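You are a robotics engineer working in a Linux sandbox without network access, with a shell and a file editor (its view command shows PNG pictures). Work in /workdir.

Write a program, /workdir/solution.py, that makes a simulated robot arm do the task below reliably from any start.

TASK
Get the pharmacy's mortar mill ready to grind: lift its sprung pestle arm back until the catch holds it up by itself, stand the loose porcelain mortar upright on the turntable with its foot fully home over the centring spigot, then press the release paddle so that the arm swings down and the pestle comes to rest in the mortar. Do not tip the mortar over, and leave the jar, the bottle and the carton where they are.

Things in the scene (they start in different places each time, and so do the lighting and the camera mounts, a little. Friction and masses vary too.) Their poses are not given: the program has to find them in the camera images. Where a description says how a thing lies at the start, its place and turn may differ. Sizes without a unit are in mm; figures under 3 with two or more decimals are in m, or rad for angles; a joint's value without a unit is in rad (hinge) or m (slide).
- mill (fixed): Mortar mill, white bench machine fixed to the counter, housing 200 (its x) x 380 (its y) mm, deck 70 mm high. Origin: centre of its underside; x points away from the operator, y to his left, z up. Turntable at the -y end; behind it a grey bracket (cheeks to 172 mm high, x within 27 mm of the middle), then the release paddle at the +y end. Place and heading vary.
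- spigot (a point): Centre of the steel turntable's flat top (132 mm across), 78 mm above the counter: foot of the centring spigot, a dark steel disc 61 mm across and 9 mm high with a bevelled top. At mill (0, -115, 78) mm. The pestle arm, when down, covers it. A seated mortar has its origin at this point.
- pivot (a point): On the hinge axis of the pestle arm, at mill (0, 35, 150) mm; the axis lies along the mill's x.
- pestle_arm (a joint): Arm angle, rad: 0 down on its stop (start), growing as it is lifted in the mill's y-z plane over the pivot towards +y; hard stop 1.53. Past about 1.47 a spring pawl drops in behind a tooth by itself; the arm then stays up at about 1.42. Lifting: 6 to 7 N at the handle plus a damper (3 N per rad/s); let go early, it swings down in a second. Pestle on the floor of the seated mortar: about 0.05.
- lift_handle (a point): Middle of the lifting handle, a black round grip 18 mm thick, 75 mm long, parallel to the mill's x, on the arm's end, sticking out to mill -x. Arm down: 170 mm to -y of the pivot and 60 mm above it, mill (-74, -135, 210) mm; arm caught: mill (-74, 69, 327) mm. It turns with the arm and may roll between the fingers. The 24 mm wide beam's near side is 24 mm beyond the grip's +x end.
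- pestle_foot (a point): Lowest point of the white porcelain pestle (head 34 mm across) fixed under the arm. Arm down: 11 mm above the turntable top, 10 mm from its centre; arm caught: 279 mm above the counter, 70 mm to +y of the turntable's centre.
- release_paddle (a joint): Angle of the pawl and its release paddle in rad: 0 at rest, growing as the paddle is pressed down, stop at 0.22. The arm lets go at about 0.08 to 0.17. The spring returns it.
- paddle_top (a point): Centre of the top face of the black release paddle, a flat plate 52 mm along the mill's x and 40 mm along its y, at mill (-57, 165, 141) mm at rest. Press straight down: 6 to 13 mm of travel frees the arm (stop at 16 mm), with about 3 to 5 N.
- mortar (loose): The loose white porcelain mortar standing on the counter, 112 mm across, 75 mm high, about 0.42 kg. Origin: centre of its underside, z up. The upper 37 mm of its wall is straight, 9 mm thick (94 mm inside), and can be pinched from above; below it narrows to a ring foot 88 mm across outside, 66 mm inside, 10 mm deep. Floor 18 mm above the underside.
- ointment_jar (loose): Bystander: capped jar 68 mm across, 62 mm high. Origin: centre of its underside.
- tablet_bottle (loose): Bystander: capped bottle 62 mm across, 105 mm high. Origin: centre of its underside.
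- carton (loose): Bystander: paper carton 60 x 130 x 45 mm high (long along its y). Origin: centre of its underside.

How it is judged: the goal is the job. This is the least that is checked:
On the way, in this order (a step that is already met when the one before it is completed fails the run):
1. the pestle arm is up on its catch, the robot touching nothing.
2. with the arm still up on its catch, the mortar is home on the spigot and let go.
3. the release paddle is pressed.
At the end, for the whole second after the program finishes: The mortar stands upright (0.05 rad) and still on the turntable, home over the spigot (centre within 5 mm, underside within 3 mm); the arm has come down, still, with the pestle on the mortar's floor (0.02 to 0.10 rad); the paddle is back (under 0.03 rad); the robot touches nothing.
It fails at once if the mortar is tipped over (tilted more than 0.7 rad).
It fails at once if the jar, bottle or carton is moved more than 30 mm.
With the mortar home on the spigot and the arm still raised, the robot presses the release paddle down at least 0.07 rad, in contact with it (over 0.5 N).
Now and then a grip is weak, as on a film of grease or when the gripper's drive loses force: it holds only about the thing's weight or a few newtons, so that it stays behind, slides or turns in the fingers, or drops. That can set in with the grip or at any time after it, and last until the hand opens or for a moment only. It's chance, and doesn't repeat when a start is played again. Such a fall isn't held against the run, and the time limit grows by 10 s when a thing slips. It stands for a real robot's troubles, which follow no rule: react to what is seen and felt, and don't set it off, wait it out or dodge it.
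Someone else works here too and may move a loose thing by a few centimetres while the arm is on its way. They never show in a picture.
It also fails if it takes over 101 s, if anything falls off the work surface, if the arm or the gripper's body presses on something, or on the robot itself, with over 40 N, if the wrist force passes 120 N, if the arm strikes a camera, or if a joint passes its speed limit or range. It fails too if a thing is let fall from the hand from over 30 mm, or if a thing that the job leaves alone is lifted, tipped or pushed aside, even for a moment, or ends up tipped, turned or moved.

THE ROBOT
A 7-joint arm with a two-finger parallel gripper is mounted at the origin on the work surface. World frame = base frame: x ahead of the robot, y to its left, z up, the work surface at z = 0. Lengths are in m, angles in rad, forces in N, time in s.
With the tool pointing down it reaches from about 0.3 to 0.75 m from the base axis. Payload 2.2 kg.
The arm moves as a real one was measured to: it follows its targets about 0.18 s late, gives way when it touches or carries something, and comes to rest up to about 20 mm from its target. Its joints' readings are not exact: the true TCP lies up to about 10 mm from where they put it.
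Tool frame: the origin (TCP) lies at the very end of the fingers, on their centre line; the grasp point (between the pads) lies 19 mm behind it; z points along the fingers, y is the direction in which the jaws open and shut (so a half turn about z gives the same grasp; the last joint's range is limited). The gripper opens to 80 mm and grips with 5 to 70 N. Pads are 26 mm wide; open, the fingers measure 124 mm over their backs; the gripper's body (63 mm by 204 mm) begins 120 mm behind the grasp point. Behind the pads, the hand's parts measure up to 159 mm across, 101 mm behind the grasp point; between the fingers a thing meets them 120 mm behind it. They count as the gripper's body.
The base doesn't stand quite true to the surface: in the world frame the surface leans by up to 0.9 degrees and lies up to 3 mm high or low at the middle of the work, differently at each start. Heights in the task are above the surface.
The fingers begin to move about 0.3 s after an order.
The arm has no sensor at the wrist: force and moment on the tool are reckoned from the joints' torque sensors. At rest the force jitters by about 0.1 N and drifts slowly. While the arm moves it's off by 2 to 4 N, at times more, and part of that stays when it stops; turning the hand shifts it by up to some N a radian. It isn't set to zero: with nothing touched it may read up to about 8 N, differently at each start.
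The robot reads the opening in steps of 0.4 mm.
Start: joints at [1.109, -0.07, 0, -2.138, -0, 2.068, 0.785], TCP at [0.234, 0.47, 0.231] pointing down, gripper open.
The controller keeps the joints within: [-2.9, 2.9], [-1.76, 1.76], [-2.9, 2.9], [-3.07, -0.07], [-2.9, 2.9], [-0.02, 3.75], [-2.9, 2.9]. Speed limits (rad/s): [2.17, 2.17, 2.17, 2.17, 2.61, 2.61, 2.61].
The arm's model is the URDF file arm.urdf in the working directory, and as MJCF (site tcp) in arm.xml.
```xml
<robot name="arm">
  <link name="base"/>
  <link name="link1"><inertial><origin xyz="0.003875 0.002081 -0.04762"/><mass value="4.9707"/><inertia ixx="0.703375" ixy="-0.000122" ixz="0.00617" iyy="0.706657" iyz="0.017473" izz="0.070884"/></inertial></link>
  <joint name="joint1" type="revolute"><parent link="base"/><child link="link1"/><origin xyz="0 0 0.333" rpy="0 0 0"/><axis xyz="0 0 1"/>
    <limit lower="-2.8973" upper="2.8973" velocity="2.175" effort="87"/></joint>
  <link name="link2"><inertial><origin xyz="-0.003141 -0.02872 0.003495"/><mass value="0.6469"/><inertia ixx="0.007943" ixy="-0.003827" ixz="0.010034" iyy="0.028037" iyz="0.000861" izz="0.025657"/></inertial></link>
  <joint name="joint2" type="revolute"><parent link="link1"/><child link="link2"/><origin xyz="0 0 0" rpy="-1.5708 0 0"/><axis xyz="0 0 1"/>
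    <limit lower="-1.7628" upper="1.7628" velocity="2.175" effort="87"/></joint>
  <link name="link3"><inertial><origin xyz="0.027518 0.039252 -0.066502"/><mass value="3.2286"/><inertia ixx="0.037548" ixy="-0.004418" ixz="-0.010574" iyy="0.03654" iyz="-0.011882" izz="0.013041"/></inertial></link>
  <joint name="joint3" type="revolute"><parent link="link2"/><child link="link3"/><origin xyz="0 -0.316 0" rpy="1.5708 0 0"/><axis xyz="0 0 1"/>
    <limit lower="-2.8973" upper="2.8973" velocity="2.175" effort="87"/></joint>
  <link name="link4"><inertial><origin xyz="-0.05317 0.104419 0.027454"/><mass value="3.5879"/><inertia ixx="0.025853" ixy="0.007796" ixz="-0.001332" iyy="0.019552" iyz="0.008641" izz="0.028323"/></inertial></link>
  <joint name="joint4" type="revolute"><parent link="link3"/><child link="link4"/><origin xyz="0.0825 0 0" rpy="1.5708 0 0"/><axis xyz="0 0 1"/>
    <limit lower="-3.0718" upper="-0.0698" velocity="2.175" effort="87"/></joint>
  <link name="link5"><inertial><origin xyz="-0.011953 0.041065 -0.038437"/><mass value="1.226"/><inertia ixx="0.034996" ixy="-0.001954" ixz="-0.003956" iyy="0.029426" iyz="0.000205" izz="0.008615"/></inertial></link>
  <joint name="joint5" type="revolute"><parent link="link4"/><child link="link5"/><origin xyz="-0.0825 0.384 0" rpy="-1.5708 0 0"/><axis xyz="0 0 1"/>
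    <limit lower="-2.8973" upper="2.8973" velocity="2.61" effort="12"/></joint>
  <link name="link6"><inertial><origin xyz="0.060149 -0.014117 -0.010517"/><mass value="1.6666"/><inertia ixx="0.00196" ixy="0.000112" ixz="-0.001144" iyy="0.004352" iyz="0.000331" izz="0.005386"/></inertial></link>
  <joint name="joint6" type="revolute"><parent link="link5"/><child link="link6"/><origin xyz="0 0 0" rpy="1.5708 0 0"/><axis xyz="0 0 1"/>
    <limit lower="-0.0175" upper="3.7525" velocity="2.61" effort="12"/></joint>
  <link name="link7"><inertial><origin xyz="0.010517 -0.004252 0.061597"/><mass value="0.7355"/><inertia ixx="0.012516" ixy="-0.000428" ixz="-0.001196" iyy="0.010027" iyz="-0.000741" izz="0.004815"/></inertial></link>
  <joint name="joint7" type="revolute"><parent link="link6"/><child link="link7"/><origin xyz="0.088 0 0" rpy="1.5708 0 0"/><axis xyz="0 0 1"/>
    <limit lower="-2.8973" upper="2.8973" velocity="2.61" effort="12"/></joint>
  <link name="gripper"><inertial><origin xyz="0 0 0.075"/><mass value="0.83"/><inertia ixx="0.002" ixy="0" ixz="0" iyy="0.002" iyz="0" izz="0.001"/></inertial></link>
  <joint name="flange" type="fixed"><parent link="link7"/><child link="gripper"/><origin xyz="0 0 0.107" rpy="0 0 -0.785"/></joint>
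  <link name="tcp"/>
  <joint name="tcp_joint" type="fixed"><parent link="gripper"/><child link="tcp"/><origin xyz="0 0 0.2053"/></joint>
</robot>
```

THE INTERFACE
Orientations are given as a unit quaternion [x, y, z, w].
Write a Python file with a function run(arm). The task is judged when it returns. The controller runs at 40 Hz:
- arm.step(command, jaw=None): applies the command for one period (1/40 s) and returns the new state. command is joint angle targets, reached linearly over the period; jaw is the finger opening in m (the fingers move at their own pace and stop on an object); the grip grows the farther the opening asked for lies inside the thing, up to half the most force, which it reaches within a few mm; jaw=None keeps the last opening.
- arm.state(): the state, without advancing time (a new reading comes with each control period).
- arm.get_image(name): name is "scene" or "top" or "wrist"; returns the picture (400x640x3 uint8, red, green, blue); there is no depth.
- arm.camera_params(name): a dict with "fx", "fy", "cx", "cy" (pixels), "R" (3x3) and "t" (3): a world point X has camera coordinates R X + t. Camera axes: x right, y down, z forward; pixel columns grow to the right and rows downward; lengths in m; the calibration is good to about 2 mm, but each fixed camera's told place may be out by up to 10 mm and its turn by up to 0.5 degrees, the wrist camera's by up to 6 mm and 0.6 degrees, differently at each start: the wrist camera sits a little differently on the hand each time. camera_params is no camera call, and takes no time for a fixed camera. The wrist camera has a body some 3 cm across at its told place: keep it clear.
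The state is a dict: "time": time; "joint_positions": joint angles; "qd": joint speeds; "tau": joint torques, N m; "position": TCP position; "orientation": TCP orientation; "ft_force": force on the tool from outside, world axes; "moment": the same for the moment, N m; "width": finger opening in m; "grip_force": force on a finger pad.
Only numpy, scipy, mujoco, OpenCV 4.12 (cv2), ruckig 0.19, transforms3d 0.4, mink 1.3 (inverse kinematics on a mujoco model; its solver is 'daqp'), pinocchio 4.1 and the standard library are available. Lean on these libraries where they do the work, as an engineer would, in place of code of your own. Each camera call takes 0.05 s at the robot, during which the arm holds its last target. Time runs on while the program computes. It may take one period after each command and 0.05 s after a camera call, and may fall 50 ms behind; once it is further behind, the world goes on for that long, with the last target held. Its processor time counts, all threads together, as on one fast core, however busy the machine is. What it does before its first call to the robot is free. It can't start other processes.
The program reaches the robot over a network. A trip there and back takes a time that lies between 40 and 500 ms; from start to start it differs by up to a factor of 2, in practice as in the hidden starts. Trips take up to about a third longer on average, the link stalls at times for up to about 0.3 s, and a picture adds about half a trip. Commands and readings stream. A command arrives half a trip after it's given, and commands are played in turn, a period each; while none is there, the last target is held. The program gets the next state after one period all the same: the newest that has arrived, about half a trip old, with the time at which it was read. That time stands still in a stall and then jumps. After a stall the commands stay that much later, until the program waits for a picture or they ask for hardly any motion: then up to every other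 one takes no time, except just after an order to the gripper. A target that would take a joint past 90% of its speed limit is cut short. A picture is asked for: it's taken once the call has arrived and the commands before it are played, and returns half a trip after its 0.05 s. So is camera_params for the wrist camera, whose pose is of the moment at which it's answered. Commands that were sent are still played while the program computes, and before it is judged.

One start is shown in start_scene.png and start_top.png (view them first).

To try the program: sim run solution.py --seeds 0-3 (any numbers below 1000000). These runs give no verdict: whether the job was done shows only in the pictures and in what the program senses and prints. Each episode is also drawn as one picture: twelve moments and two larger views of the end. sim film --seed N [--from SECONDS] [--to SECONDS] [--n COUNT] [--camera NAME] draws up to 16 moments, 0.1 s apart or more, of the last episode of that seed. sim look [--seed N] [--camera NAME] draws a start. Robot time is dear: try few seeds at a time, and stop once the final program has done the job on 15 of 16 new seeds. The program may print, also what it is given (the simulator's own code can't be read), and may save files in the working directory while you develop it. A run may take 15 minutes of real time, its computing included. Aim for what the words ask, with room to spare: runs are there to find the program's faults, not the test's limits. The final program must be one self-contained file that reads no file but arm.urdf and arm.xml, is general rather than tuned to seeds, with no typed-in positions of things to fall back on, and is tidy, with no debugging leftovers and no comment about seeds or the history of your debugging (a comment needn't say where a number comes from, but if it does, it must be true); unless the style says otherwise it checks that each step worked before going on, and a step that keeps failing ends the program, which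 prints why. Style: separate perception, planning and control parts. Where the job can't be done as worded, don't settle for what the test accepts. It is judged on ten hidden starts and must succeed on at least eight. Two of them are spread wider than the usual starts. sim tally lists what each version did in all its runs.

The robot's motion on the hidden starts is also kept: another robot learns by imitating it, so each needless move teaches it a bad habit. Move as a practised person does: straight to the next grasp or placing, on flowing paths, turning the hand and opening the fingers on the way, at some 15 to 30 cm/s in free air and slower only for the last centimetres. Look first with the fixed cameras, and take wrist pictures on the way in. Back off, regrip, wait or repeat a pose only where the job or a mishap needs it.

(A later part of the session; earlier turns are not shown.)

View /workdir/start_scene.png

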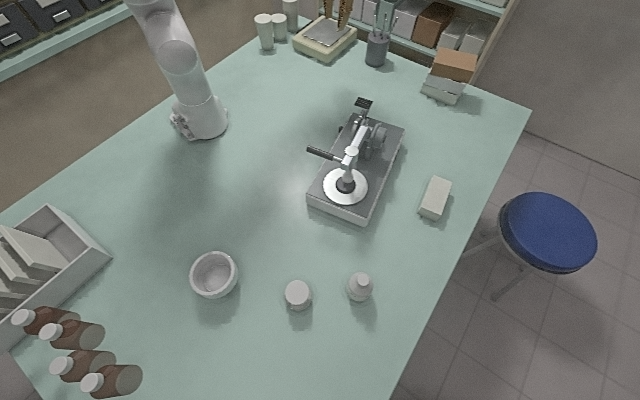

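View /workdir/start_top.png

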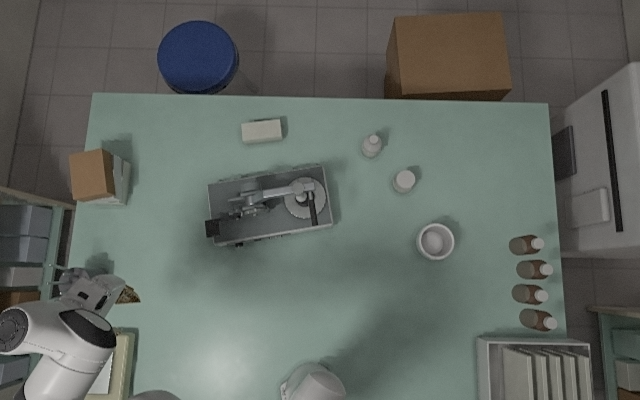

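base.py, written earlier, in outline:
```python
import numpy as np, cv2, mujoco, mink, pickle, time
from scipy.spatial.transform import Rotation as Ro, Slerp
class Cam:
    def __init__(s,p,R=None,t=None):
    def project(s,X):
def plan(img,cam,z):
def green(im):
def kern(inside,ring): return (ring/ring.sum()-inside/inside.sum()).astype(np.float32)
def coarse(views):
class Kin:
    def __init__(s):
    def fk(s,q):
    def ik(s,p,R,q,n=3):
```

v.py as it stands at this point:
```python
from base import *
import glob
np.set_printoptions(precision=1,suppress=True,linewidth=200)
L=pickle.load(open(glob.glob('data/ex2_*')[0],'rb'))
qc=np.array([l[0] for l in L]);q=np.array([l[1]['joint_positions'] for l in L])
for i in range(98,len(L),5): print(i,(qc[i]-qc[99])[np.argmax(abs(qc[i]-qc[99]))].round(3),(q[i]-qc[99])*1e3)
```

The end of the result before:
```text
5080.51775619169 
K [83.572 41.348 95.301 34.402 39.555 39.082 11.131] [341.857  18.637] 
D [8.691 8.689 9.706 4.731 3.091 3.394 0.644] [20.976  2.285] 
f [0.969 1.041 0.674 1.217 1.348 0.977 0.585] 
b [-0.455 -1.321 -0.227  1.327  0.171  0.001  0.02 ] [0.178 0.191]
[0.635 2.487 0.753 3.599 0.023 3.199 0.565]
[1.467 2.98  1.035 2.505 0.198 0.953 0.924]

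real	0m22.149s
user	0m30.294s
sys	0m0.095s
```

```bash
cd /workdir; cat > v.py <<'E'
from base import *
L,P,s0,wp,b,m=pickle.load(open('data/ex1.pkl','rb'))
z=lambda a,f:cv2.resize(a,None,fx=f,fy=f,interpolation=cv2.INTER_CUBIC)[...,::-1]
cv2.imwrite('m.png',z(P[2][0][0:280,10:430],3.5))
cv2.imwrite('m2.png',z(P[4][0][115:400,190:440],4.5))
E
python v.py
```

View /workdir/m.png

View /workdir/m2.png

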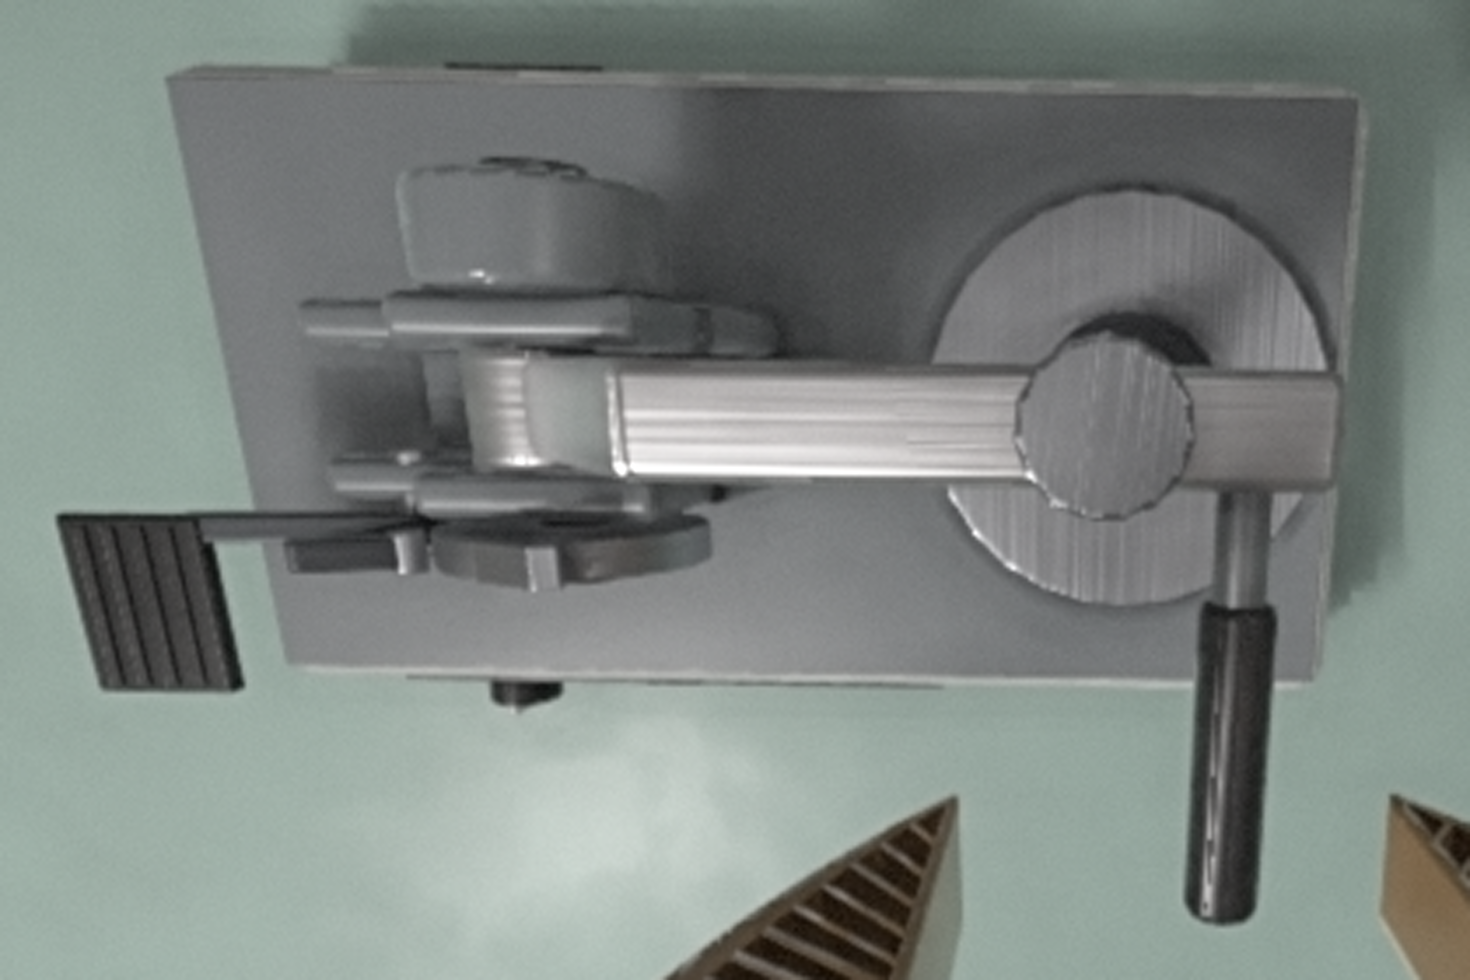

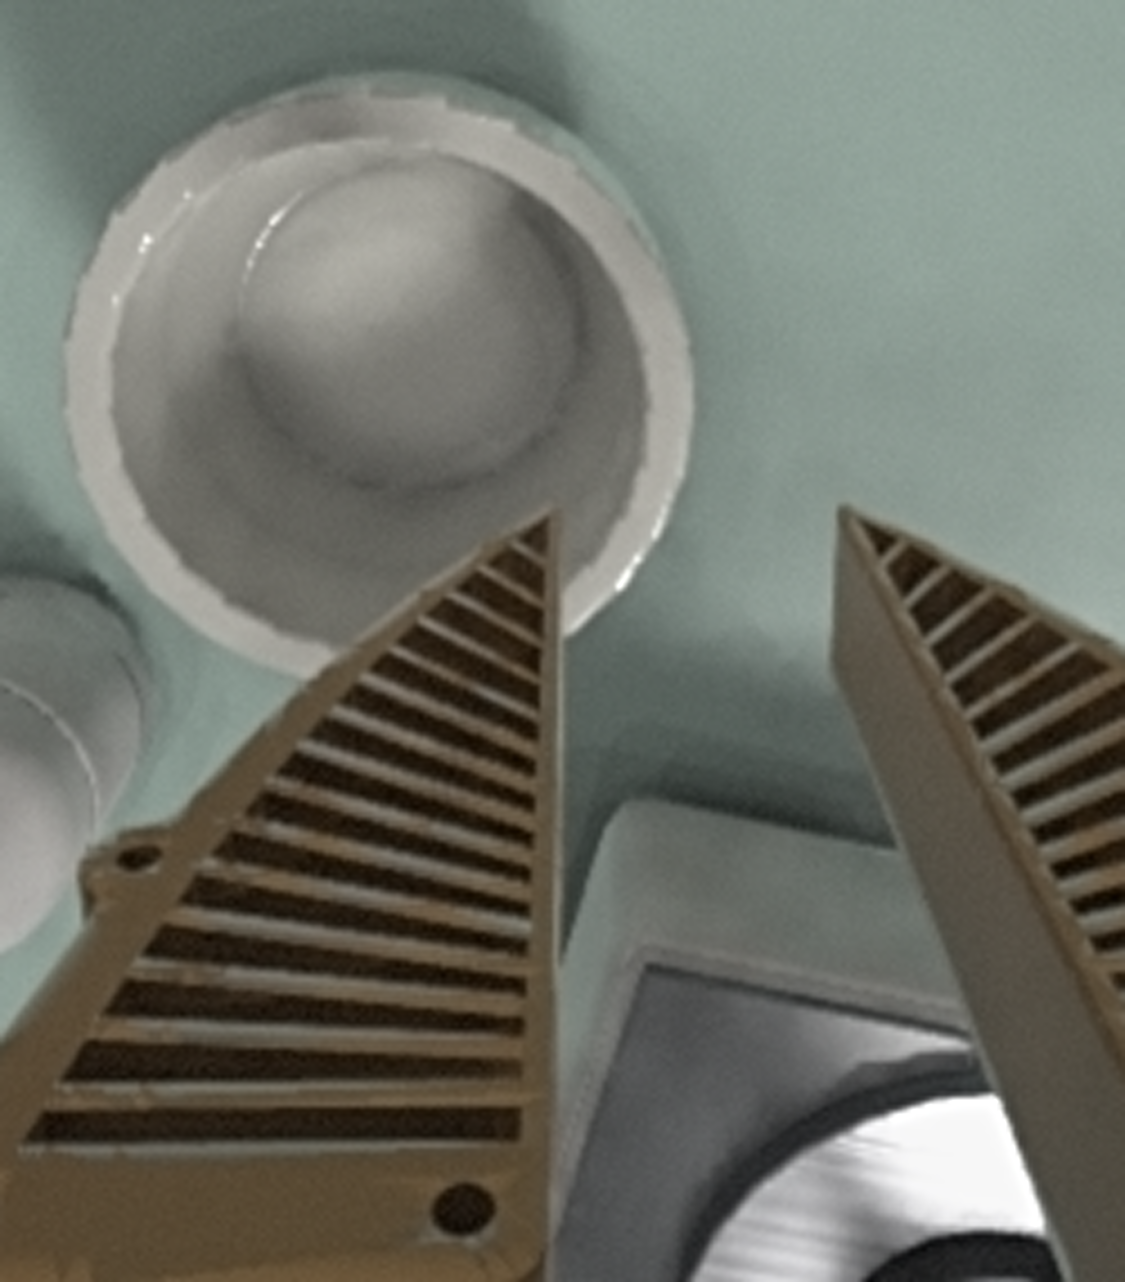

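```bash
cd /workdir; cat > v.py <<'E'
from base import *
np.set_printoptions(precision=1,suppress=True,linewidth=200)
T=[];out=[]
for i in range(12):
    d=pickle.load(open(f'data/s{i}.pkl','rb')); im=d['wrist'].astype(np.float32)
    c=Cam(d['wrist_p']);R=Ro.from_quat(d['s']['orientation']).as_matrix()
    c=Cam(d['wrist_p'],c.R@R,c.R@d['s']['position']+c.t)
    br=(im[...,0]-im[...,1])/(im.sum(2)/3+10)
    T.append(cv2.resize(np.hstack([d['wrist'][205:305,200:310],d['wrist'][205:305,380:490]]),None,fx=2,fy=2))
    m=(cv2.GaussianBlur(br,(0,0),.7)>-.04); o=[]
    for a,b in ((255,310),(380,430)):
        ys,xs=np.nonzero(m[210:260,a:b]);y=ys.min();x=xs[ys==y].mean()
        r=c.R.T@np.linalg.solve(c.K,[x+a,y+210,1]);C=-c.R.T@c.t;o+=list((C-r*C[2]/r[2])[:2]*1e3)
    print(np.array(o),d['s']['width'],c.K[:2,2]);out.append(o)
print(np.mean(out,0))
cv2.imwrite('m.png',np.vstack([np.hstack(T[i:i+3]) for i in range(0,12,3)])[...,::-1])
E
python v.py
```

View /workdir/m.png

```text
[  7.2 -41.8   8.7  43.2] 0.080608 [319.7 198.2]
[  7.9 -47.3   8.   38. ] 0.080608 [319.7 198.2]
[  7.9 -41.1   7.9  42.9] 0.080608 [319.7 198.2]
[ 12.1 -42.2  11.4  43. ] 0.080608 [319.7 198.2]
[ 13.4 -41.9  13.5  40.9] 0.080608 [319.7 198.2]
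[ 16.9 -41.4  16.9  42.2] 0.080608 [319.7 198.2]
[  8.6 -42.1   8.7  44.8] 0.080608 [319.7 198.2]
[ 11.4 -43.6  11.5  41. ] 0.080608 [319.7 198.2]
[  9.3 -45.    9.3  40.5] 0.080608 [319.7 198.2]
[ 11.4 -40.6  12.1  44.5] 0.080608 [319.7 198.2]
[  7.9 -46.6   8.6  37.3] 0.080608 [319.7 198.2]
[  7.2 -40.8   7.3  43.6] 0.080608 [319.7 198.2]
[ 10.1 -42.9  10.3  41.8]
```

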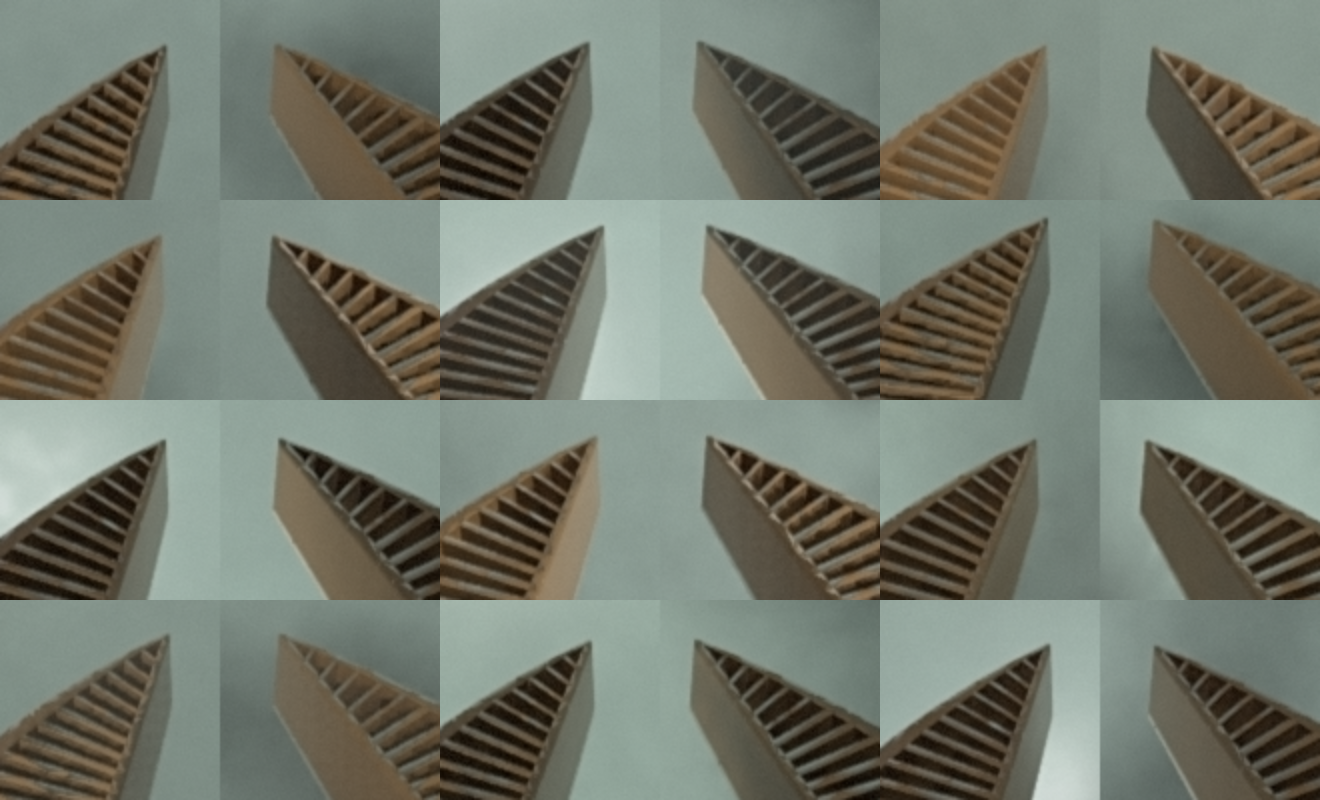

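```bash
cd /workdir; mkdir -p src; cat > src/1.py <<'E'
"""Get the mortar mill ready: latch the pestle arm, seat the mortar, release the arm.

Parts: geometry, perception (fits edge models to pictures), planning (hand poses and
paths), control (makes the compliant arm follow them) and the job that ties them together.
Units are m, rad, N and s.  Frames are 4x4 matrices.
"""
import os
from collections import deque, namedtuple

import cv2
import mink
import mujoco
import numpy as np
import ruckig
from scipy.interpolate import BSpline
from scipy.spatial.transform import Rotation

# ======================================================================= geometry

UP = np.array([0.0, 0.0, 1.0])

# The mill, in its own frame.
HOUSING_HALF = (0.100, 0.190)
PLATE_HALF = (0.096, 0.186)        # the dark plate on the deck
DECK_Z = 0.070
SPIGOT = np.array([0.0, -0.115, 0.078])
SPIGOT_RADIUS, SPIGOT_HEIGHT, TURNTABLE_RADIUS = 0.0305, 0.009, 0.066
PIVOT = np.array([0.0, 0.035, 0.150])
HANDLE_DOWN = np.array([-0.074, -0.135, 0.210])
HANDLE_RADIUS, HANDLE_LENGTH = 0.009, 0.075
ANGLE_CAUGHT, ANGLE_STOP = 1.42, 1.53
PADDLE = np.array([-0.057, 0.165, 0.141])
PADDLE_HALF = (0.026, 0.020)

# The mortar, in its own frame.
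RIM_OUTER, RIM_INNER, RIM_Z = 0.056, 0.047, 0.075
WALL_RADIUS = (RIM_OUTER + RIM_INNER) / 2
MORTAR_WEIGHT = 4.1

# The fingers, in the tool frame.
FINGER_HALF_WIDTH = 0.0125
FINGER_TAPER = 0.27


def frame(position=(0, 0, 0), rotvec=(0, 0, 0)):
    result = np.eye(4)
    result[:3, :3] = Rotation.from_rotvec(rotvec).as_matrix()
    result[:3, 3] = position
    return result


def apply(transform, points):
    return np.asarray(points) @ transform[:3, :3].T + transform[:3, 3]


def yaw_of(transform):
    return np.arctan2(transform[1, 0], transform[0, 0])


def tilt_between(a, b):
    """Rotation vector that takes the unit vector a to the unit vector b."""
    axis = np.cross(a, b)
    sine = np.linalg.norm(axis)
    return axis * np.arctan2(sine, a @ b) / max(sine, 1e-9)


def handle_at(angle):
    """Middle of the lifting handle in the mill's frame."""
    return PIVOT + Rotation.from_rotvec([-angle, 0, 0]).apply(HANDLE_DOWN - PIVOT)


def angle_of_handle(point):
    """The pestle arm's angle for a handle position in the mill's frame."""
    now, down = point - PIVOT, HANDLE_DOWN - PIVOT
    return np.arctan2(now[2], -now[1]) - np.arctan2(down[2], -down[1])


# ===================================================================== perception

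class View:
    """A picture with the camera that took it."""

    def __init__(self, image, params, world_to_camera=None):
        self.image = image
        self.K = np.array([[params["fx"], 0, params["cx"]],
                           [0, params["fy"], params["cy"]], [0, 0, 1]])
        if world_to_camera is None:
            world_to_camera = extrinsics(params)
        self.set_camera(world_to_camera)
        rgb = cv2.GaussianBlur(image.astype(np.float32), (0, 0), 0.7)
        level = cv2.transform(rgb, np.full((1, 3), 1 / 3)) + 20
        self.green = cv2.transform(rgb, np.array([[-0.7, 1.0, -0.3]])) / level
        self.channels = cv2.merge([np.log(level), 2 * self.green])
        self.hidden = np.zeros(image.shape[:2], np.uint8)

    def set_camera(self, world_to_camera):
        self.P = self.K @ world_to_camera[:3]
        self.centre = np.linalg.inv(world_to_camera)[:3, 3]

    def project(self, points):
        h = points @ self.P[:, :3].T + self.P[:, 3]
        return h[..., :2] / np.maximum(h[..., 2:], 1e-3)

    def hide(self, points, margin=4):
        """Ignore what lies behind the convex body with these corners."""
        hull = cv2.convexHull(np.round(self.project(points)).astype(np.int32))
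        cv2.fillConvexPoly(self.hidden, hull, 1)
        cv2.polylines(self.hidden, [hull], True, 1, 2 * margin)

    def sees(self, pixels):
        return sample(self.hidden, pixels, cv2.INTER_NEAREST, outside=1) == 0

    def contrast(self, pixels, normals, polarity, reach):
        """Edge strength across pixels (... x n x 2), from `reach` pixels to each side."""
        step = (sample(self.channels, pixels + reach * normals)
                - sample(self.channels, pixels - reach * normals))
        light = np.where(polarity == 0, step[..., 0], np.maximum(step[..., 0] * polarity, 0))
        return np.hypot(light, step[..., 1] * (polarity == 0)) * self.sees(pixels)


def extrinsics(params):
    result = np.eye(4)
    result[:3, :3], result[:3, 3] = params["R"], params["t"]
    return result


def sample(image, pixels, method=cv2.INTER_LINEAR, outside=None):
    border = cv2.BORDER_REPLICATE if outside is None else cv2.BORDER_CONSTANT
    values = cv2.remap(image, np.atleast_2d(pixels[..., 0]).astype(np.float32),
                       np.atleast_2d(pixels[..., 1]).astype(np.float32), method,
                       borderMode=border, borderValue=outside or 0)
    return values.reshape(pixels.shape[:-1] + image.shape[2:])


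# An edge model is an array with a row for each point on an edge: its position, the edge's
# direction, an outward direction, and a polarity (+1: darker inside, -1: lighter, 0: either).

def edge_rows(points, tangents, outward, polarity):
    columns = np.broadcast_arrays(points, tangents, outward)
    return np.column_stack([*columns, np.full(len(points), polarity)])


def line_edge(a, b, outward, polarity, spacing=0.004):
    a, b = np.array(a, float), np.array(b, float)
    length = np.linalg.norm(b - a)
    count = max(int(length / spacing), 2)
    along = (np.arange(count)[:, None] + 0.5) / count
    return edge_rows(a + along * (b - a), (b - a) / length, np.array(outward, float), polarity)


def circle_edge(centre, radius, polarity, count):
    angles = np.arange(count) * 2 * np.pi / count
    radial = np.column_stack([np.cos(angles), np.sin(angles), np.zeros(count)])
    return edge_rows(centre + radius * radial, np.cross(UP, radial), radial, polarity)


def rectangle_edges(centre, half, polarity, spacing):
    x, y = np.array([half[0], 0, 0]), np.array([0, half[1], 0])
    return np.vstack([line_edge(centre + a - b, centre + a + b, a / np.linalg.norm(a), polarity, spacing)
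                      for a, b in ((x, y), (-x, y), (y, x), (-y, x))])


def handle_edges(angle, eye):
    """Outline of the black grip as seen from `eye`, both in the mill's frame."""
    middle, axis = handle_at(angle), np.array([1.0, 0, 0])
    side = np.cross(axis, eye - middle)
    side /= np.linalg.norm(side)
    half = 0.45 * HANDLE_LENGTH * axis
    return np.vstack([line_edge(middle + HANDLE_RADIUS * s - half, middle + HANDLE_RADIUS * s + half,
                                s, 1, 0.003) for s in (side, -side)])


DECK_EDGES = np.vstack([rectangle_edges(DECK_Z * UP, PLATE_HALF, 1, 0.005),
                        circle_edge(SPIGOT, TURNTABLE_RADIUS, -1, 100),
                        rectangle_edges(PADDLE, PADDLE_HALF, 1, 0.004)])
MORTAR_EDGES = np.vstack([circle_edge(RIM_Z * UP, r, 0, 80) for r in (RIM_OUTER, RIM_INNER)])
MORTAR_HULL = np.vstack([circle_edge(z * UP, r, 0, 24)[:, :3]
                         for z, r in ((RIM_Z, RIM_OUTER), (0.038, RIM_OUTER), (0.0, 0.044))])


def finger_edges(width):
    """Outline of both fingertips as the wrist camera sees them, in the tool frame."""
    x, back, edges = FINGER_HALF_WIDTH, 0.04, []
    for s in (-1, 1):
        inner, outer = s * width / 2, s * (width / 2 + 0.002)
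        edges += [line_edge((x, inner, 0), (-x, inner, 0), (0, -s, 0), 0, 0.001),
                  line_edge((-x, inner, 0), (-x, inner, -back), (-1, -s, 0), 0, 0.002),
                  line_edge((x, outer, 0), (x, outer + s * FINGER_TAPER * back, -back), (1, s, 0), 0, 0.0015)]
    return np.vstack(edges)


def finger_hulls(width):
    """Corners of a convex body around each finger, in the tool frame."""
    return [np.array([(x, s * (width / 2 + y), z) for x in (-0.014, 0.014)
                      for y, z in ((0, 0), (0.003, 0), (0, -0.12), (0.038, -0.12))]) for s in (-1, 1)]


def project_edges(view, edges, pose):
    """Pixels of the model's points, and the outward unit normals of its edges there."""
    pixels = view.project(apply(pose, edges[:, :3]))
    along, outward = (view.project(apply(pose, edges[:, :3] + 1e-4 * d)) - pixels
                      for d in (edges[:, 3:6], edges[:, 6:9]))
    normals = along[:, ::-1] * (1, -1)
    normals /= np.linalg.norm(normals, axis=1, keepdims=True) + 1e-12
    return pixels, normals * np.where((normals * outward).sum(1) < 0, -1, 1)[:, None]


def saturate(contrast):
    return contrast ** 2 / (contrast ** 2 + 0.07 ** 2)


def search_shift(view, edges, pose, span, step, heights=(0.0,), reach=1.5):
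    """Slide the model over a level grid; returns the pose with the most edge under it, and its score."""
    _, normals = project_edges(view, edges, pose)
    ticks = np.arange(-round(span / step), round(span / step) + 1) * step
    shifts = np.stack(np.meshgrid(ticks, ticks, heights), -1).reshape(-1, 3)
    pixels = view.project((apply(pose, edges[:, :3]) + shifts[:, None]).astype(np.float32))
    scores = saturate(view.contrast(pixels, normals, edges[:, 9], reach)).mean(1)
    return frame(shifts[scores.argmax()]) @ pose, scores.max()


Fit = namedtuple("Fit", "pose support")


def fit_edges(view, edges, prior, sigma, start=None, about=(0, 0, 0), windows=(5, 4, 3, 2, 2)):
    """Refine a pose on the picture's edges.

    sigma says how far it may stray from the prior: three shifts and three turns in the
    model's axes, about the model's point `about`.  The support returned is the share of
    the visible model points that ended on an edge.
    """
    pivot, sigma = frame(about), np.asarray(sigma)
    unpivot = np.linalg.inv(pivot)

    def pose_of(x):
        return prior @ pivot @ frame(x[:3], x[3:]) @ unpivot

    offset = np.eye(4) if start is None else unpivot @ np.linalg.inv(prior) @ start @ pivot
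    x = np.r_[offset[:3, 3], Rotation.from_matrix(offset[:3, :3]).as_rotvec()]
    index = np.arange(len(edges))
    for window in windows:
        pixels, normals = project_edges(view, edges, pose_of(x))
        ticks = np.arange(-window - 0.5, window + 0.6, 0.5)
        profile = view.contrast(pixels + ticks[:, None, None] * normals, normals, edges[:, 9], 0.75)
        peaks = (profile[1:-1] >= profile[:-2]) & (profile[1:-1] > profile[2:])
        nearness = np.exp(-0.5 * (ticks[1:-1, None] / window) ** 2)
        best = (profile[1:-1] * peaks * nearness).argmax(0)
        before, peak, after = (profile[best + k, index] for k in range(3))
        found = ticks[best + 1] + 0.25 * (before - after) / np.minimum(before - 2 * peak + after, -1e-6)
        visible = view.sees(pixels)
        strength = saturate(peak) * peaks[best, index] * visible
        found = np.where(strength > 0, found, 0)
        jacobian = np.column_stack([
            ((view.project(apply(pose_of(x + d), edges[:, :3])) - pixels) * normals).sum(1) / 1e-5
            for d in 1e-5 * np.eye(6)])
        change = np.zeros(6)
        for _ in range(4):
            miss = found - jacobian @ change
            weighted = jacobian.T * strength / (1 + (miss / (0.3 * window)) ** 2) ** 2
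            change = np.linalg.solve(weighted @ jacobian + np.diag(sigma ** -2.0),
                                     weighted @ found - x / sigma ** 2)
        x = x + change
    on_edge = (np.abs(found - jacobian @ change) < 1.0) & (strength > 0.25)
    return Fit(pose_of(x), on_edge.sum() / max(visible.sum(), 0.15 * len(edges)))


class CounterMap:
    """Plan view of how green the counter in front of the robot is; things on it are not green."""
    CELL, CORNER, SHAPE, HEIGHT = 0.004, np.array([0.16, -0.62]), (175, 285), 0.06

    def __init__(self, *views):
        to_world = np.array([[0, self.CELL, self.CORNER[0]], [self.CELL, 0, self.CORNER[1]],
                             [0, 0, self.HEIGHT], [0, 0, 1]])
        self.green = np.mean([cv2.warpPerspective(view.green, view.P @ to_world, self.SHAPE[::-1],
                                                  flags=cv2.WARP_INVERSE_MAP | cv2.INTER_LINEAR,
                                                  borderMode=cv2.BORDER_REPLICATE) for view in views], 0)
        self.xy = np.stack(np.indices(self.SHAPE), -1) * self.CELL + self.CORNER

    def offsets(self, reach):
        ticks = np.arange(-round(reach / self.CELL), round(reach / self.CELL) + 1) * self.CELL
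        return np.meshgrid(ticks, ticks, indexing="ij")

    def match(self, distance, allowed=True):
        """Best place and score for a shape, given as a grid of signed distances to its outline."""
        inside, around = (distance < -0.002) & (distance > -0.02), (distance > 0.002) & (distance < 0.018)
        kernel = (around / around.sum() - inside / inside.sum()).astype(np.float32)
        scores = cv2.filter2D(self.green, -1, kernel) * allowed
        return np.r_[self.xy.reshape(-1, 2)[scores.argmax()], 0], scores.max()

    def distance_to_mill(self, mill):
        local = (self.xy - mill[:2, 3]) @ mill[:2, :2]
        return (np.abs(local) - HOUSING_HALF).max(-1)

    def obstacles(self, mortar):
        """Places near the mortar at which something else stands."""
        distance = np.linalg.norm(self.xy - mortar[:2, 3], axis=-1)
        level = (np.median(self.green[distance < RIM_INNER]) + np.median(self.green[distance < 0.2])) / 2
        return self.xy[(self.green < level) & (distance > RIM_OUTER + 0.015) & (distance < 0.2)]


def find_mill(top):
    """The mill's pose from the top camera, or None."""
    counter = CounterMap(top)
    x, y = counter.offsets(0.24)
    candidates = []
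    for yaw in np.arange(-0.9, 0.91, 0.06):
        c, s = np.cos(yaw), np.sin(yaw)
        outline = np.maximum(np.abs(c * x + s * y) - HOUSING_HALF[0], np.abs(c * y - s * x) - HOUSING_HALF[1])
        position, score = counter.match(outline)
        candidates.append((score, frame(position, yaw * UP)))
    rough = max(candidates, key=lambda candidate: candidate[0])[1]
    fit = refine_mill(top, rough, (0.01, 0.01, 1e-4, 1e-4, 1e-4, 0.05), 0.012, angle=0.0)
    return fit.pose if fit.support > 0.3 else None


def refine_mill(view, prior, sigma, span, angle=None, about=(0, 0, DECK_Z)):
    edges = DECK_EDGES
    if angle is not None:
        edges = np.vstack([edges, handle_edges(angle, apply(np.linalg.inv(prior), view.centre))])
    start, _ = search_shift(view, edges[::2], prior, span, 0.002, reach=2.0)
    return fit_edges(view, edges, prior, sigma, start, about)


def find_mortar(views, mill):
    """The mortar's pose on the counter from the fixed cameras, or None."""
    counter = CounterMap(*views)
    beside_mill = counter.distance_to_mill(mill) > RIM_OUTER - 0.015
    in_reach = np.abs(np.linalg.norm(counter.xy, axis=-1) - 0.55) < 0.27
    position, score = counter.match(np.hypot(*counter.offsets(0.08)) - RIM_OUTER, beside_mill & in_reach)
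    if score < 0.02:
        return None
    fits = [refine_mortar(view, frame(position), (0.02, 0.02, 1e-4, 1e-4, 1e-4, 1e-4), 0.02) for view in views]
    places = [fit.pose[:3, 3] for fit in fits if fit.support > 0.5]
    return frame(np.mean(places, 0)) if places else None


def refine_mortar(view, prior, sigma, span, heights=(0.0,)):
    start, _ = search_shift(view, MORTAR_EDGES[::3], prior, span, 0.0025, heights, reach=2.0)
    return fit_edges(view, MORTAR_EDGES, prior, sigma, start, RIM_Z * UP)


def measure_arm_angle(view, mill, angles):
    """The pestle arm's angle among `angles` at which the picture shows the handle, or None."""
    eye = apply(np.linalg.inv(mill), view.centre)
    scores = []
    for angle in angles:
        edges = handle_edges(angle, eye)
        pixels, normals = project_edges(view, edges, mill)
        contrast = view.contrast(pixels, normals, 1, 1.5).reshape(2, -1)
        scores.append(np.minimum(contrast.min(0), 0.5).mean())
    return angles[np.argmax(scores)] if max(scores) > 0.1 else None


def calibrate_wrist(image, params, tool, width):
    """Tool-to-camera transform, corrected so that the fingertips appear where they are."""
    told = extrinsics(params) @ tool
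    view, edges = View(image, params, told), finger_edges(width)
    start, _ = search_shift(view, edges, np.eye(4), 0.009, 0.001)
    fit = fit_edges(view, edges, np.eye(4), (0.004, 0.004, 0.003, 0.004, 0.004, 0.004), start)
    return told @ fit.pose if fit.support > 0.5 else told

E
cat > t1.py <<'E'
exec(open('src/1.py').read())
import pickle,time
from scipy.optimize import minimize
np.set_printoptions(precision=1,suppress=True,linewidth=200)
def tool(s):
    T=frame(s['position']);T[:3,:3]=Rotation.from_quat(s['orientation']).as_matrix();return T
def draw(v,items,f=2):
    im=cv2.resize(v.image,None,fx=f,fy=f,interpolation=cv2.INTER_CUBIC)[...,::-1].copy()
    for e,p in items:
        px,_=project_edges(v,e,p)
        for u,ok in zip(px,v.sees(px)):
            if ok: cv2.circle(im,tuple(np.round((u+.5)*f-.5).astype(int).tolist()),1,(0,0,255),-1)
    return im
def show(T): return np.r_[T[:3,3],Rotation.from_matrix(T[:3,:3]).as_rotvec()]*1e3
if __name__=='__main__':
  for i in range(12):
    d=pickle.load(open(f'data/s{i}.pkl','rb'));t=time.process_time()
    vs=[View(d[n],d[n+'_p']) for n in('top','scene')]
    m=find_mill(vs[0]);mo=find_mortar(vs,m);t=time.process_time()-t
    f=refine_mill(vs[1],m,(0.01, 0.01, 1e-4, 1e-4, 1e-4, 0.05),.024,0.)
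    v=View(d['wrist'],d['wrist_p'],extrinsics(d['wrist_p'])@tool(d['s']));e=finger_edges(.0806)
    st,_=search_shift(v,e,np.eye(4),.009,.001);ff=fit_edges(v,e,np.eye(4),(0.004, 0.004, 0.003, 0.004, 0.004, 0.004),st)
    print(i,show(m)[[0,1,5]],show(f.pose)[[0,1,5]],'%.2f'%f.support,show(mo)[:2],'%.2f'%t,measure_arm_angle(vs[1],f.pose,np.arange(-.1,1.55,.015)).round(2),show(ff.pose),'%.2f'%ff.support)
  a=draw(v,[(e,ff.pose)],4)[800:1300,700:2000]
  L,P,s0,wp,b,_=pickle.load(open('data/ex1.pkl','rb'));d=pickle.load(open(f'data/s0.pkl','rb'))
  vs=[View(d[n],d[n+'_p']) for n in('top','scene')];m=find_mill(vs[0]);mo=find_mortar(vs,m)
  C=calibrate_wrist(d['wrist'],wp,tool(s0),.0806)
  for k in (0,1,2):
    v=View(P[k][0],wp,C@np.linalg.inv(tool(P[k][2])))
    for h in finger_hulls(.08): v.hide(apply(tool(P[k][2]),h))
    f=refine_mill(v,m,(.01,.01,.006,.012,.012,.02),.026,0.);print(show(f.pose),f.support)
  b=draw(v,[(DECK_EDGES,f.pose),(handle_edges(0,apply(np.linalg.inv(f.pose),v.centre)),f.pose)],3)[:850,:1300]
  for k in (3,4):
    v=View(P[k][0],wp,C@np.linalg.inv(tool(P[k][2])))
    for h in finger_hulls(.04): v.hide(apply(tool(P[k][2]),h))
    t=time.process_time();f=refine_mortar(v,mo,(.03,.03,.005,.012,.012,1e-4),.07);print(show(f.pose),f.support,time.process_time()-t)
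  c=draw(v,[(MORTAR_EDGES,f.pose)],3)[350:850,200:1500]
  cv2.imwrite('m.png',np.vstack([a,b,c]))
E
python t1.py
```

View /workdir/m.png

```text
0 [ 572.7  105.2 -248.9] [ 554.9  109.5 -245.2] 0.56 [ 662.4 -223.9] 0.16 -0.04 [-2.5  1.5 -1.1  3.5 -0.3 -3.2] 0.74
1 [550.  204.2 222.4] [557.3 186.8 226.8] 0.75 [ 560.6 -402.8] 0.16 -0.01 [-2.1 -4.3 -0.9  2.7 -0.2 -3. ] 0.77
2 [ 550.7  109.  -211. ] [ 537.4  114.4 -199.6] 0.68 [ 566.9 -173.1] 0.14 -0.03 [-4.3  0.8  0.5 -1.6  0.1  1.2] 0.76
3 [532.2  94.8  45.9] [531.   99.3  47.9] 0.49 [ 574.6 -266. ] 0.13 -0.03 [ 0.5 -0.2 -2.2  1.1 -0.3 -1.3] 0.83
4 [ 577.4  141.2 -214.4] [ 567.6  141.1 -216. ] 0.70 [ 621.4 -282.4] 0.14 0.0 [ 1.6 -0.   4.8  3.5 -0.3 -3.4] 0.75
5 [ 573.5  170.1 -114.7] [ 568.5  170.6 -106. ] 0.82 [ 521.8 -440.4] 0.14 -0.03 [ 4.6  1.4  2.7  1.5 -0.6 -1.8] 0.76
6 [557.7 112.9 -62. ] [557.8 120.4 -59.9] 0.94 [ 547.6 -340.7] 0.14 -0.01 [ 0.4  1.6 -4.   2.9 -0.2 -2.5] 0.70
7 [ 560.3  185.2 -126.3] [ 553.   194.3 -138.5] 0.72 [ 613.1 -191. ] 0.16 -0.01 [ 0.2 -1.7 -1.5  0.3 -0.5 -0.9] 0.78
8 [549.3 192.3 142.2] [555.8 191.2 135.2] 0.55 [ 363.  -446.6] 0.14 -0.01 [-1.5 -2.1 -1.7 -2.5 -0.4  2.2] 0.83
9 [587.2 113.1 134.8] [568.8 113.1 130.9] 0.63 [ 562.7 -227.2] 0.14 -0.03 [ 1.   2.4 -1.2  1.  -0.1 -1.6] 0.73
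10 [ 581.6   97.6 -180.4] [ 582.1  107.9 -181. ] 0.79 [ 571.1 -299.3] 0.14 0.0 [-2.9 -4.2  2.9  2.8 -0.2 -2.6] 0.80
11 [ 527.9  136.4 -232.3] [ 529.1  127.5 -234.7] 0.57 [ 455.8 -388.2] 0.14 -0.01 [-4.1  2.   1.8 -0.1 -0.  -0.8] 0.76
[ 567.5   88.4   -5.9    7.1  -11.4 -259.8] 0.7233009708737864
[ 566.3   90.3   -5.9    7.1  -15.8 -255.2] 0.7184466019417476
[ 565.1   93.    -4.5    7.5  -10.5 -249.2] 0.6577669902912622
[ 659.8 -232.7   -1.    -1.2    0.1    0. ] 0.93125 0.024693867999999952
[ 660.3 -228.9   -0.2   -0.9    0.7   -0. ] 0.6985294117647058 0.02113075600000025
```

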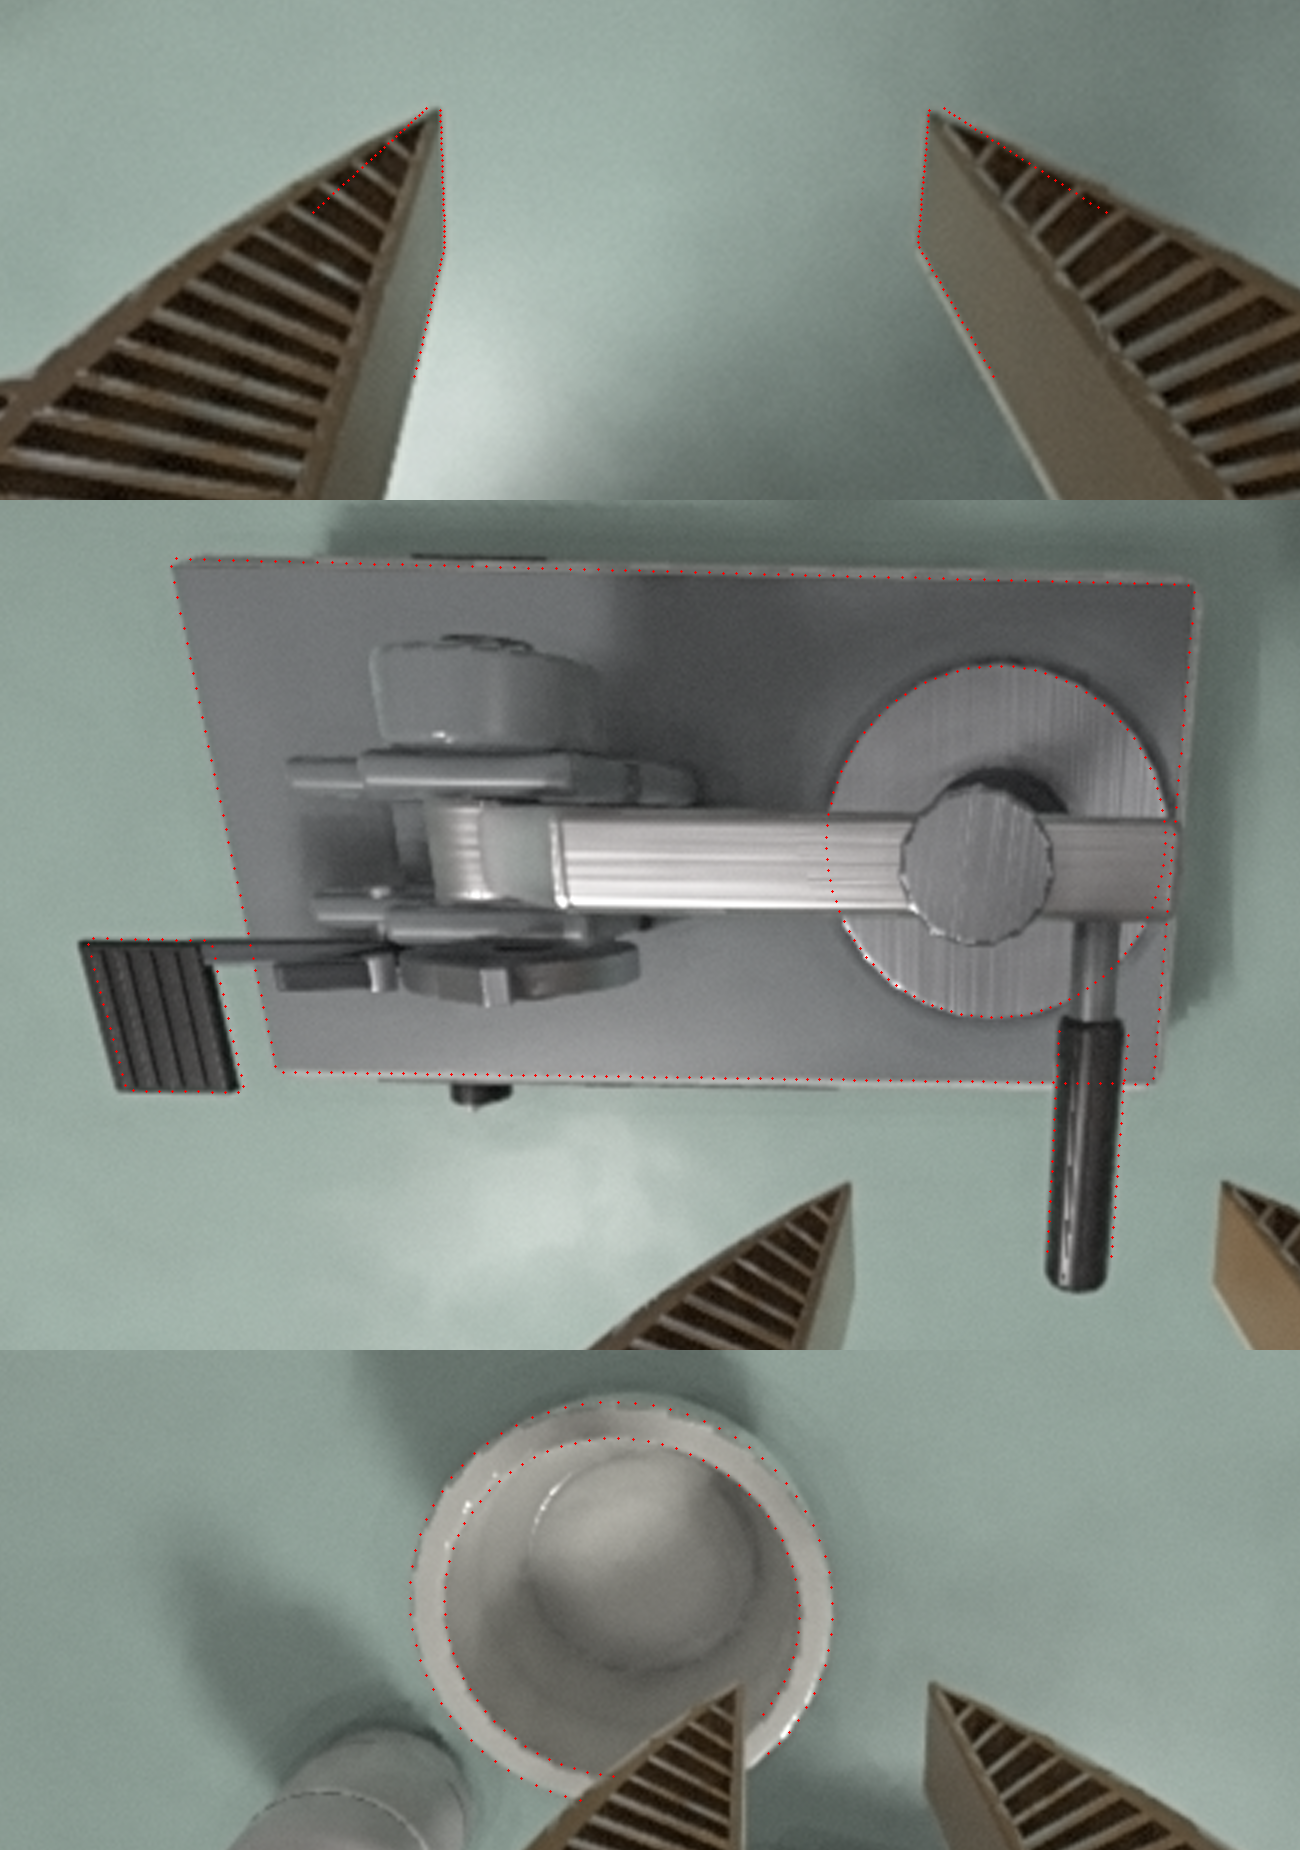

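```bash
cd /workdir; cat > cal.py <<'E'
exec(open('t1.py').read().split("if __name__=='__main__'")[0])
from scipy.optimize import least_squares
np.set_printoptions(precision=4)
def measure(v,e,px,n,w):
    ticks=np.arange(-w,w+.1,.25);pr=v.contrast(px+ticks[:,None,None]*n,n,e[:,9],.75)
    b=pr.argmax(0);return px+ticks[b][:,None]*n,saturate(pr.max(0))*(b>0)*(b<len(ticks)-1)*v.sees(px)
def dist(v,px,k1):
    c=v.K[:2,2];u=(px-c)/v.K[0,0];return c+(px-c)*(1+k1*(u**2).sum(-1,keepdims=True))
def bundle(items,model,g0,gs):
    g=np.array(g0,float);X=np.zeros((len(items),6))
    for w in (5,4,3,2,2):
        obs=[]
        for (v,p),x in zip(items,X):
            T=p@frame(x[:3],x[3:]);e=model(g,v,p);px,n=project_edges(v,e,T);obs.append((*measure(v,e,dist(v,px,g[0]),n,w),n))
        def res(z):
            g=z[:len(g0)];r=[(g-g0)/gs]
            for (v,p),x,(m,s,n) in zip(items,z[len(g0):].reshape(-1,6),obs):
                px=dist(v,v.project(apply(p@frame(x[:3],x[3:]),model(g,v,p)[:,:3])),g[0]);r+=[((px-m)*n).sum(1)*s,x/SIG]
            return np.concatenate(r)
        r=least_squares(res,np.r_[g,X.ravel()],loss='cauchy',f_scale=.25*w,x_scale='jac',max_nfev=15);g=r.x[:len(g0)];X=r.x[len(g0):].reshape(-1,6)
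        print(g,np.median(abs(r.fun)))
    return g,[p@frame(x[:3],x[3:]) for (v,p),x in zip(items,X)]
def millmodel(g,v,p):
    e=rectangle_edges(DECK_Z*UP,(.096,.186),1,.005);e[:,:3]=e[:,:3]*[g[1]/.096,g[2]/.186,1]+[0,0,g[3]]
    return np.vstack([e,circle_edge(SPIGOT,g[4],-1,100),rectangle_edges(PADDLE,PADDLE_HALF,1,.004),handle_edges(0,apply(np.linalg.inv(p),v.centre))])
if __name__=='__main__':
    L,P,s0,wp,b,_=pickle.load(open('data/ex1.pkl','rb'));d=pickle.load(open(f'data/s0.pkl','rb'))
    m=find_mill(View(d['top'],d['top_p']));C=extrinsics(wp)@tool(s0);items=[]
    for k in (0,1,2):
        v=View(P[k][0],wp,C@np.linalg.inv(tool(P[k][2])));items.append((v,refine_mill(v,m,(.01,.01,.006,.012,.012,.02),.026,0.).pose))
    SIG=.05
    g,ps=bundle(items,millmodel,[0,.096,.186,0,.066],[.1,.01,.01,.002,.001])
    for p in ps:print(show(p))
    items=[]
    for i in range(12):
        d=pickle.load(open(f'data/s{i}.pkl','rb'));v=View(d['wrist'],d['wrist_p'],extrinsics(d['wrist_p'])@tool(d['s']));e=finger_edges(.0806)
        st,_=search_shift(v,e,np.eye(4),.009,.001);items.append((v,fit_edges(v,e,np.eye(4),(0.004, 0.004, 0.003, 0.004, 0.004, 0.004),st).pose))
    def fm(g,v,p):
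        o=[];w=.0806
        for s in(-1,1):
            x=g[1];i=s*(w/2+g[4]);u=s*(w/2+g[2]);A=lambda a,b,n,out:edge_rows(np.linspace(a,b,n+2)[1:-1],np.subtract(b,a)/.03,np.array(out,float),0)
            o+=[A((x,i,0),(-x,i,0),20,(0,-s,0)),A((-x,i,0),(-x,i,-.04),20,(-1,-s,0)),A((x,u,0),(x,u+s*g[3]*.04,-.04),25,(1,s,0))]
        return np.vstack(o)
    SIG=np.array([.003]*3+[.003]*3)
    g,ps=bundle(items,fm,[g[0],.0125,.001,.42,0],[1e-5,.002,.002,.2,.0002])
    print(np.array([show(p) for p in ps]).round(1),np.mean([show(p) for p in ps],0))
E
python cal.py
```

```text
[ 0.0207  0.0955  0.1856 -0.0023  0.0661] 0.264960055212974
[ 0.0184  0.0952  0.1854 -0.0018  0.0661] 0.21987425237252592
[ 0.0172  0.0948  0.185  -0.001   0.0659] 0.19829448491986523
[ 0.0133  0.0946  0.1847 -0.0006  0.0658] 0.1691521953429276
[ 0.0112  0.0945  0.1846 -0.0003  0.0658] 0.18395706830559208
[ 563.5662   87.9668   -1.2703    1.5835   -2.6529 -255.6759]
[ 561.8166   90.0457   -1.479     1.4163   -3.8211 -248.8622]
[ 561.2027   92.3396   -0.8706   -4.6834   -5.4551 -244.0897]
[ 0.0112  0.0114  0.0033  0.4923 -0.0001] 0.19518022783298433
[ 0.0112  0.0111  0.0047  0.4948 -0.0001] 0.2137588209356536
[ 0.0112  0.0107  0.0068  0.492  -0.0001] 0.18626362562573986
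[ 0.0112  0.0104  0.0083  0.4801 -0.0001] 0.15087212747744366
[ 0.0112  0.0104  0.0089  0.4718 -0.0001] 0.15563591052520845
[[-5.   1.4 -2.  12.6 -0.5 -3.5]
 [-3.9 -4.4 -0.9  2.8 -0.4 -9.1]
 [-6.4  0.8  0.5 -2.2  0.5  1.6]
 [-1.2 -0.2 -2.5  1.3 -0.2  2.6]
 [-0.2 -0.   5.1  4.4 -0.1 -3.9]
 [ 2.7  1.3  2.7  1.5 -0.8 -1.7]
 [-1.8  1.4 -4.3  3.4 -0.3 -8.3]
 [-1.8 -1.7 -1.6  0.3 -0.5 -0.9]
 [-3.3 -2.1 -1.7 -4.1 -0.5  2.2]
 [-1.4  2.3 -1.7  1.5  0.5 -3. ]
 [-5.1 -4.3  2.9  3.4 -0.3 -8.5]
 [-6.2  2.   1.9 -0.2 -0.5  2.4]] [-2.7966 -0.278  -0.1356  2.049  -0.2559 -2.4913]
```

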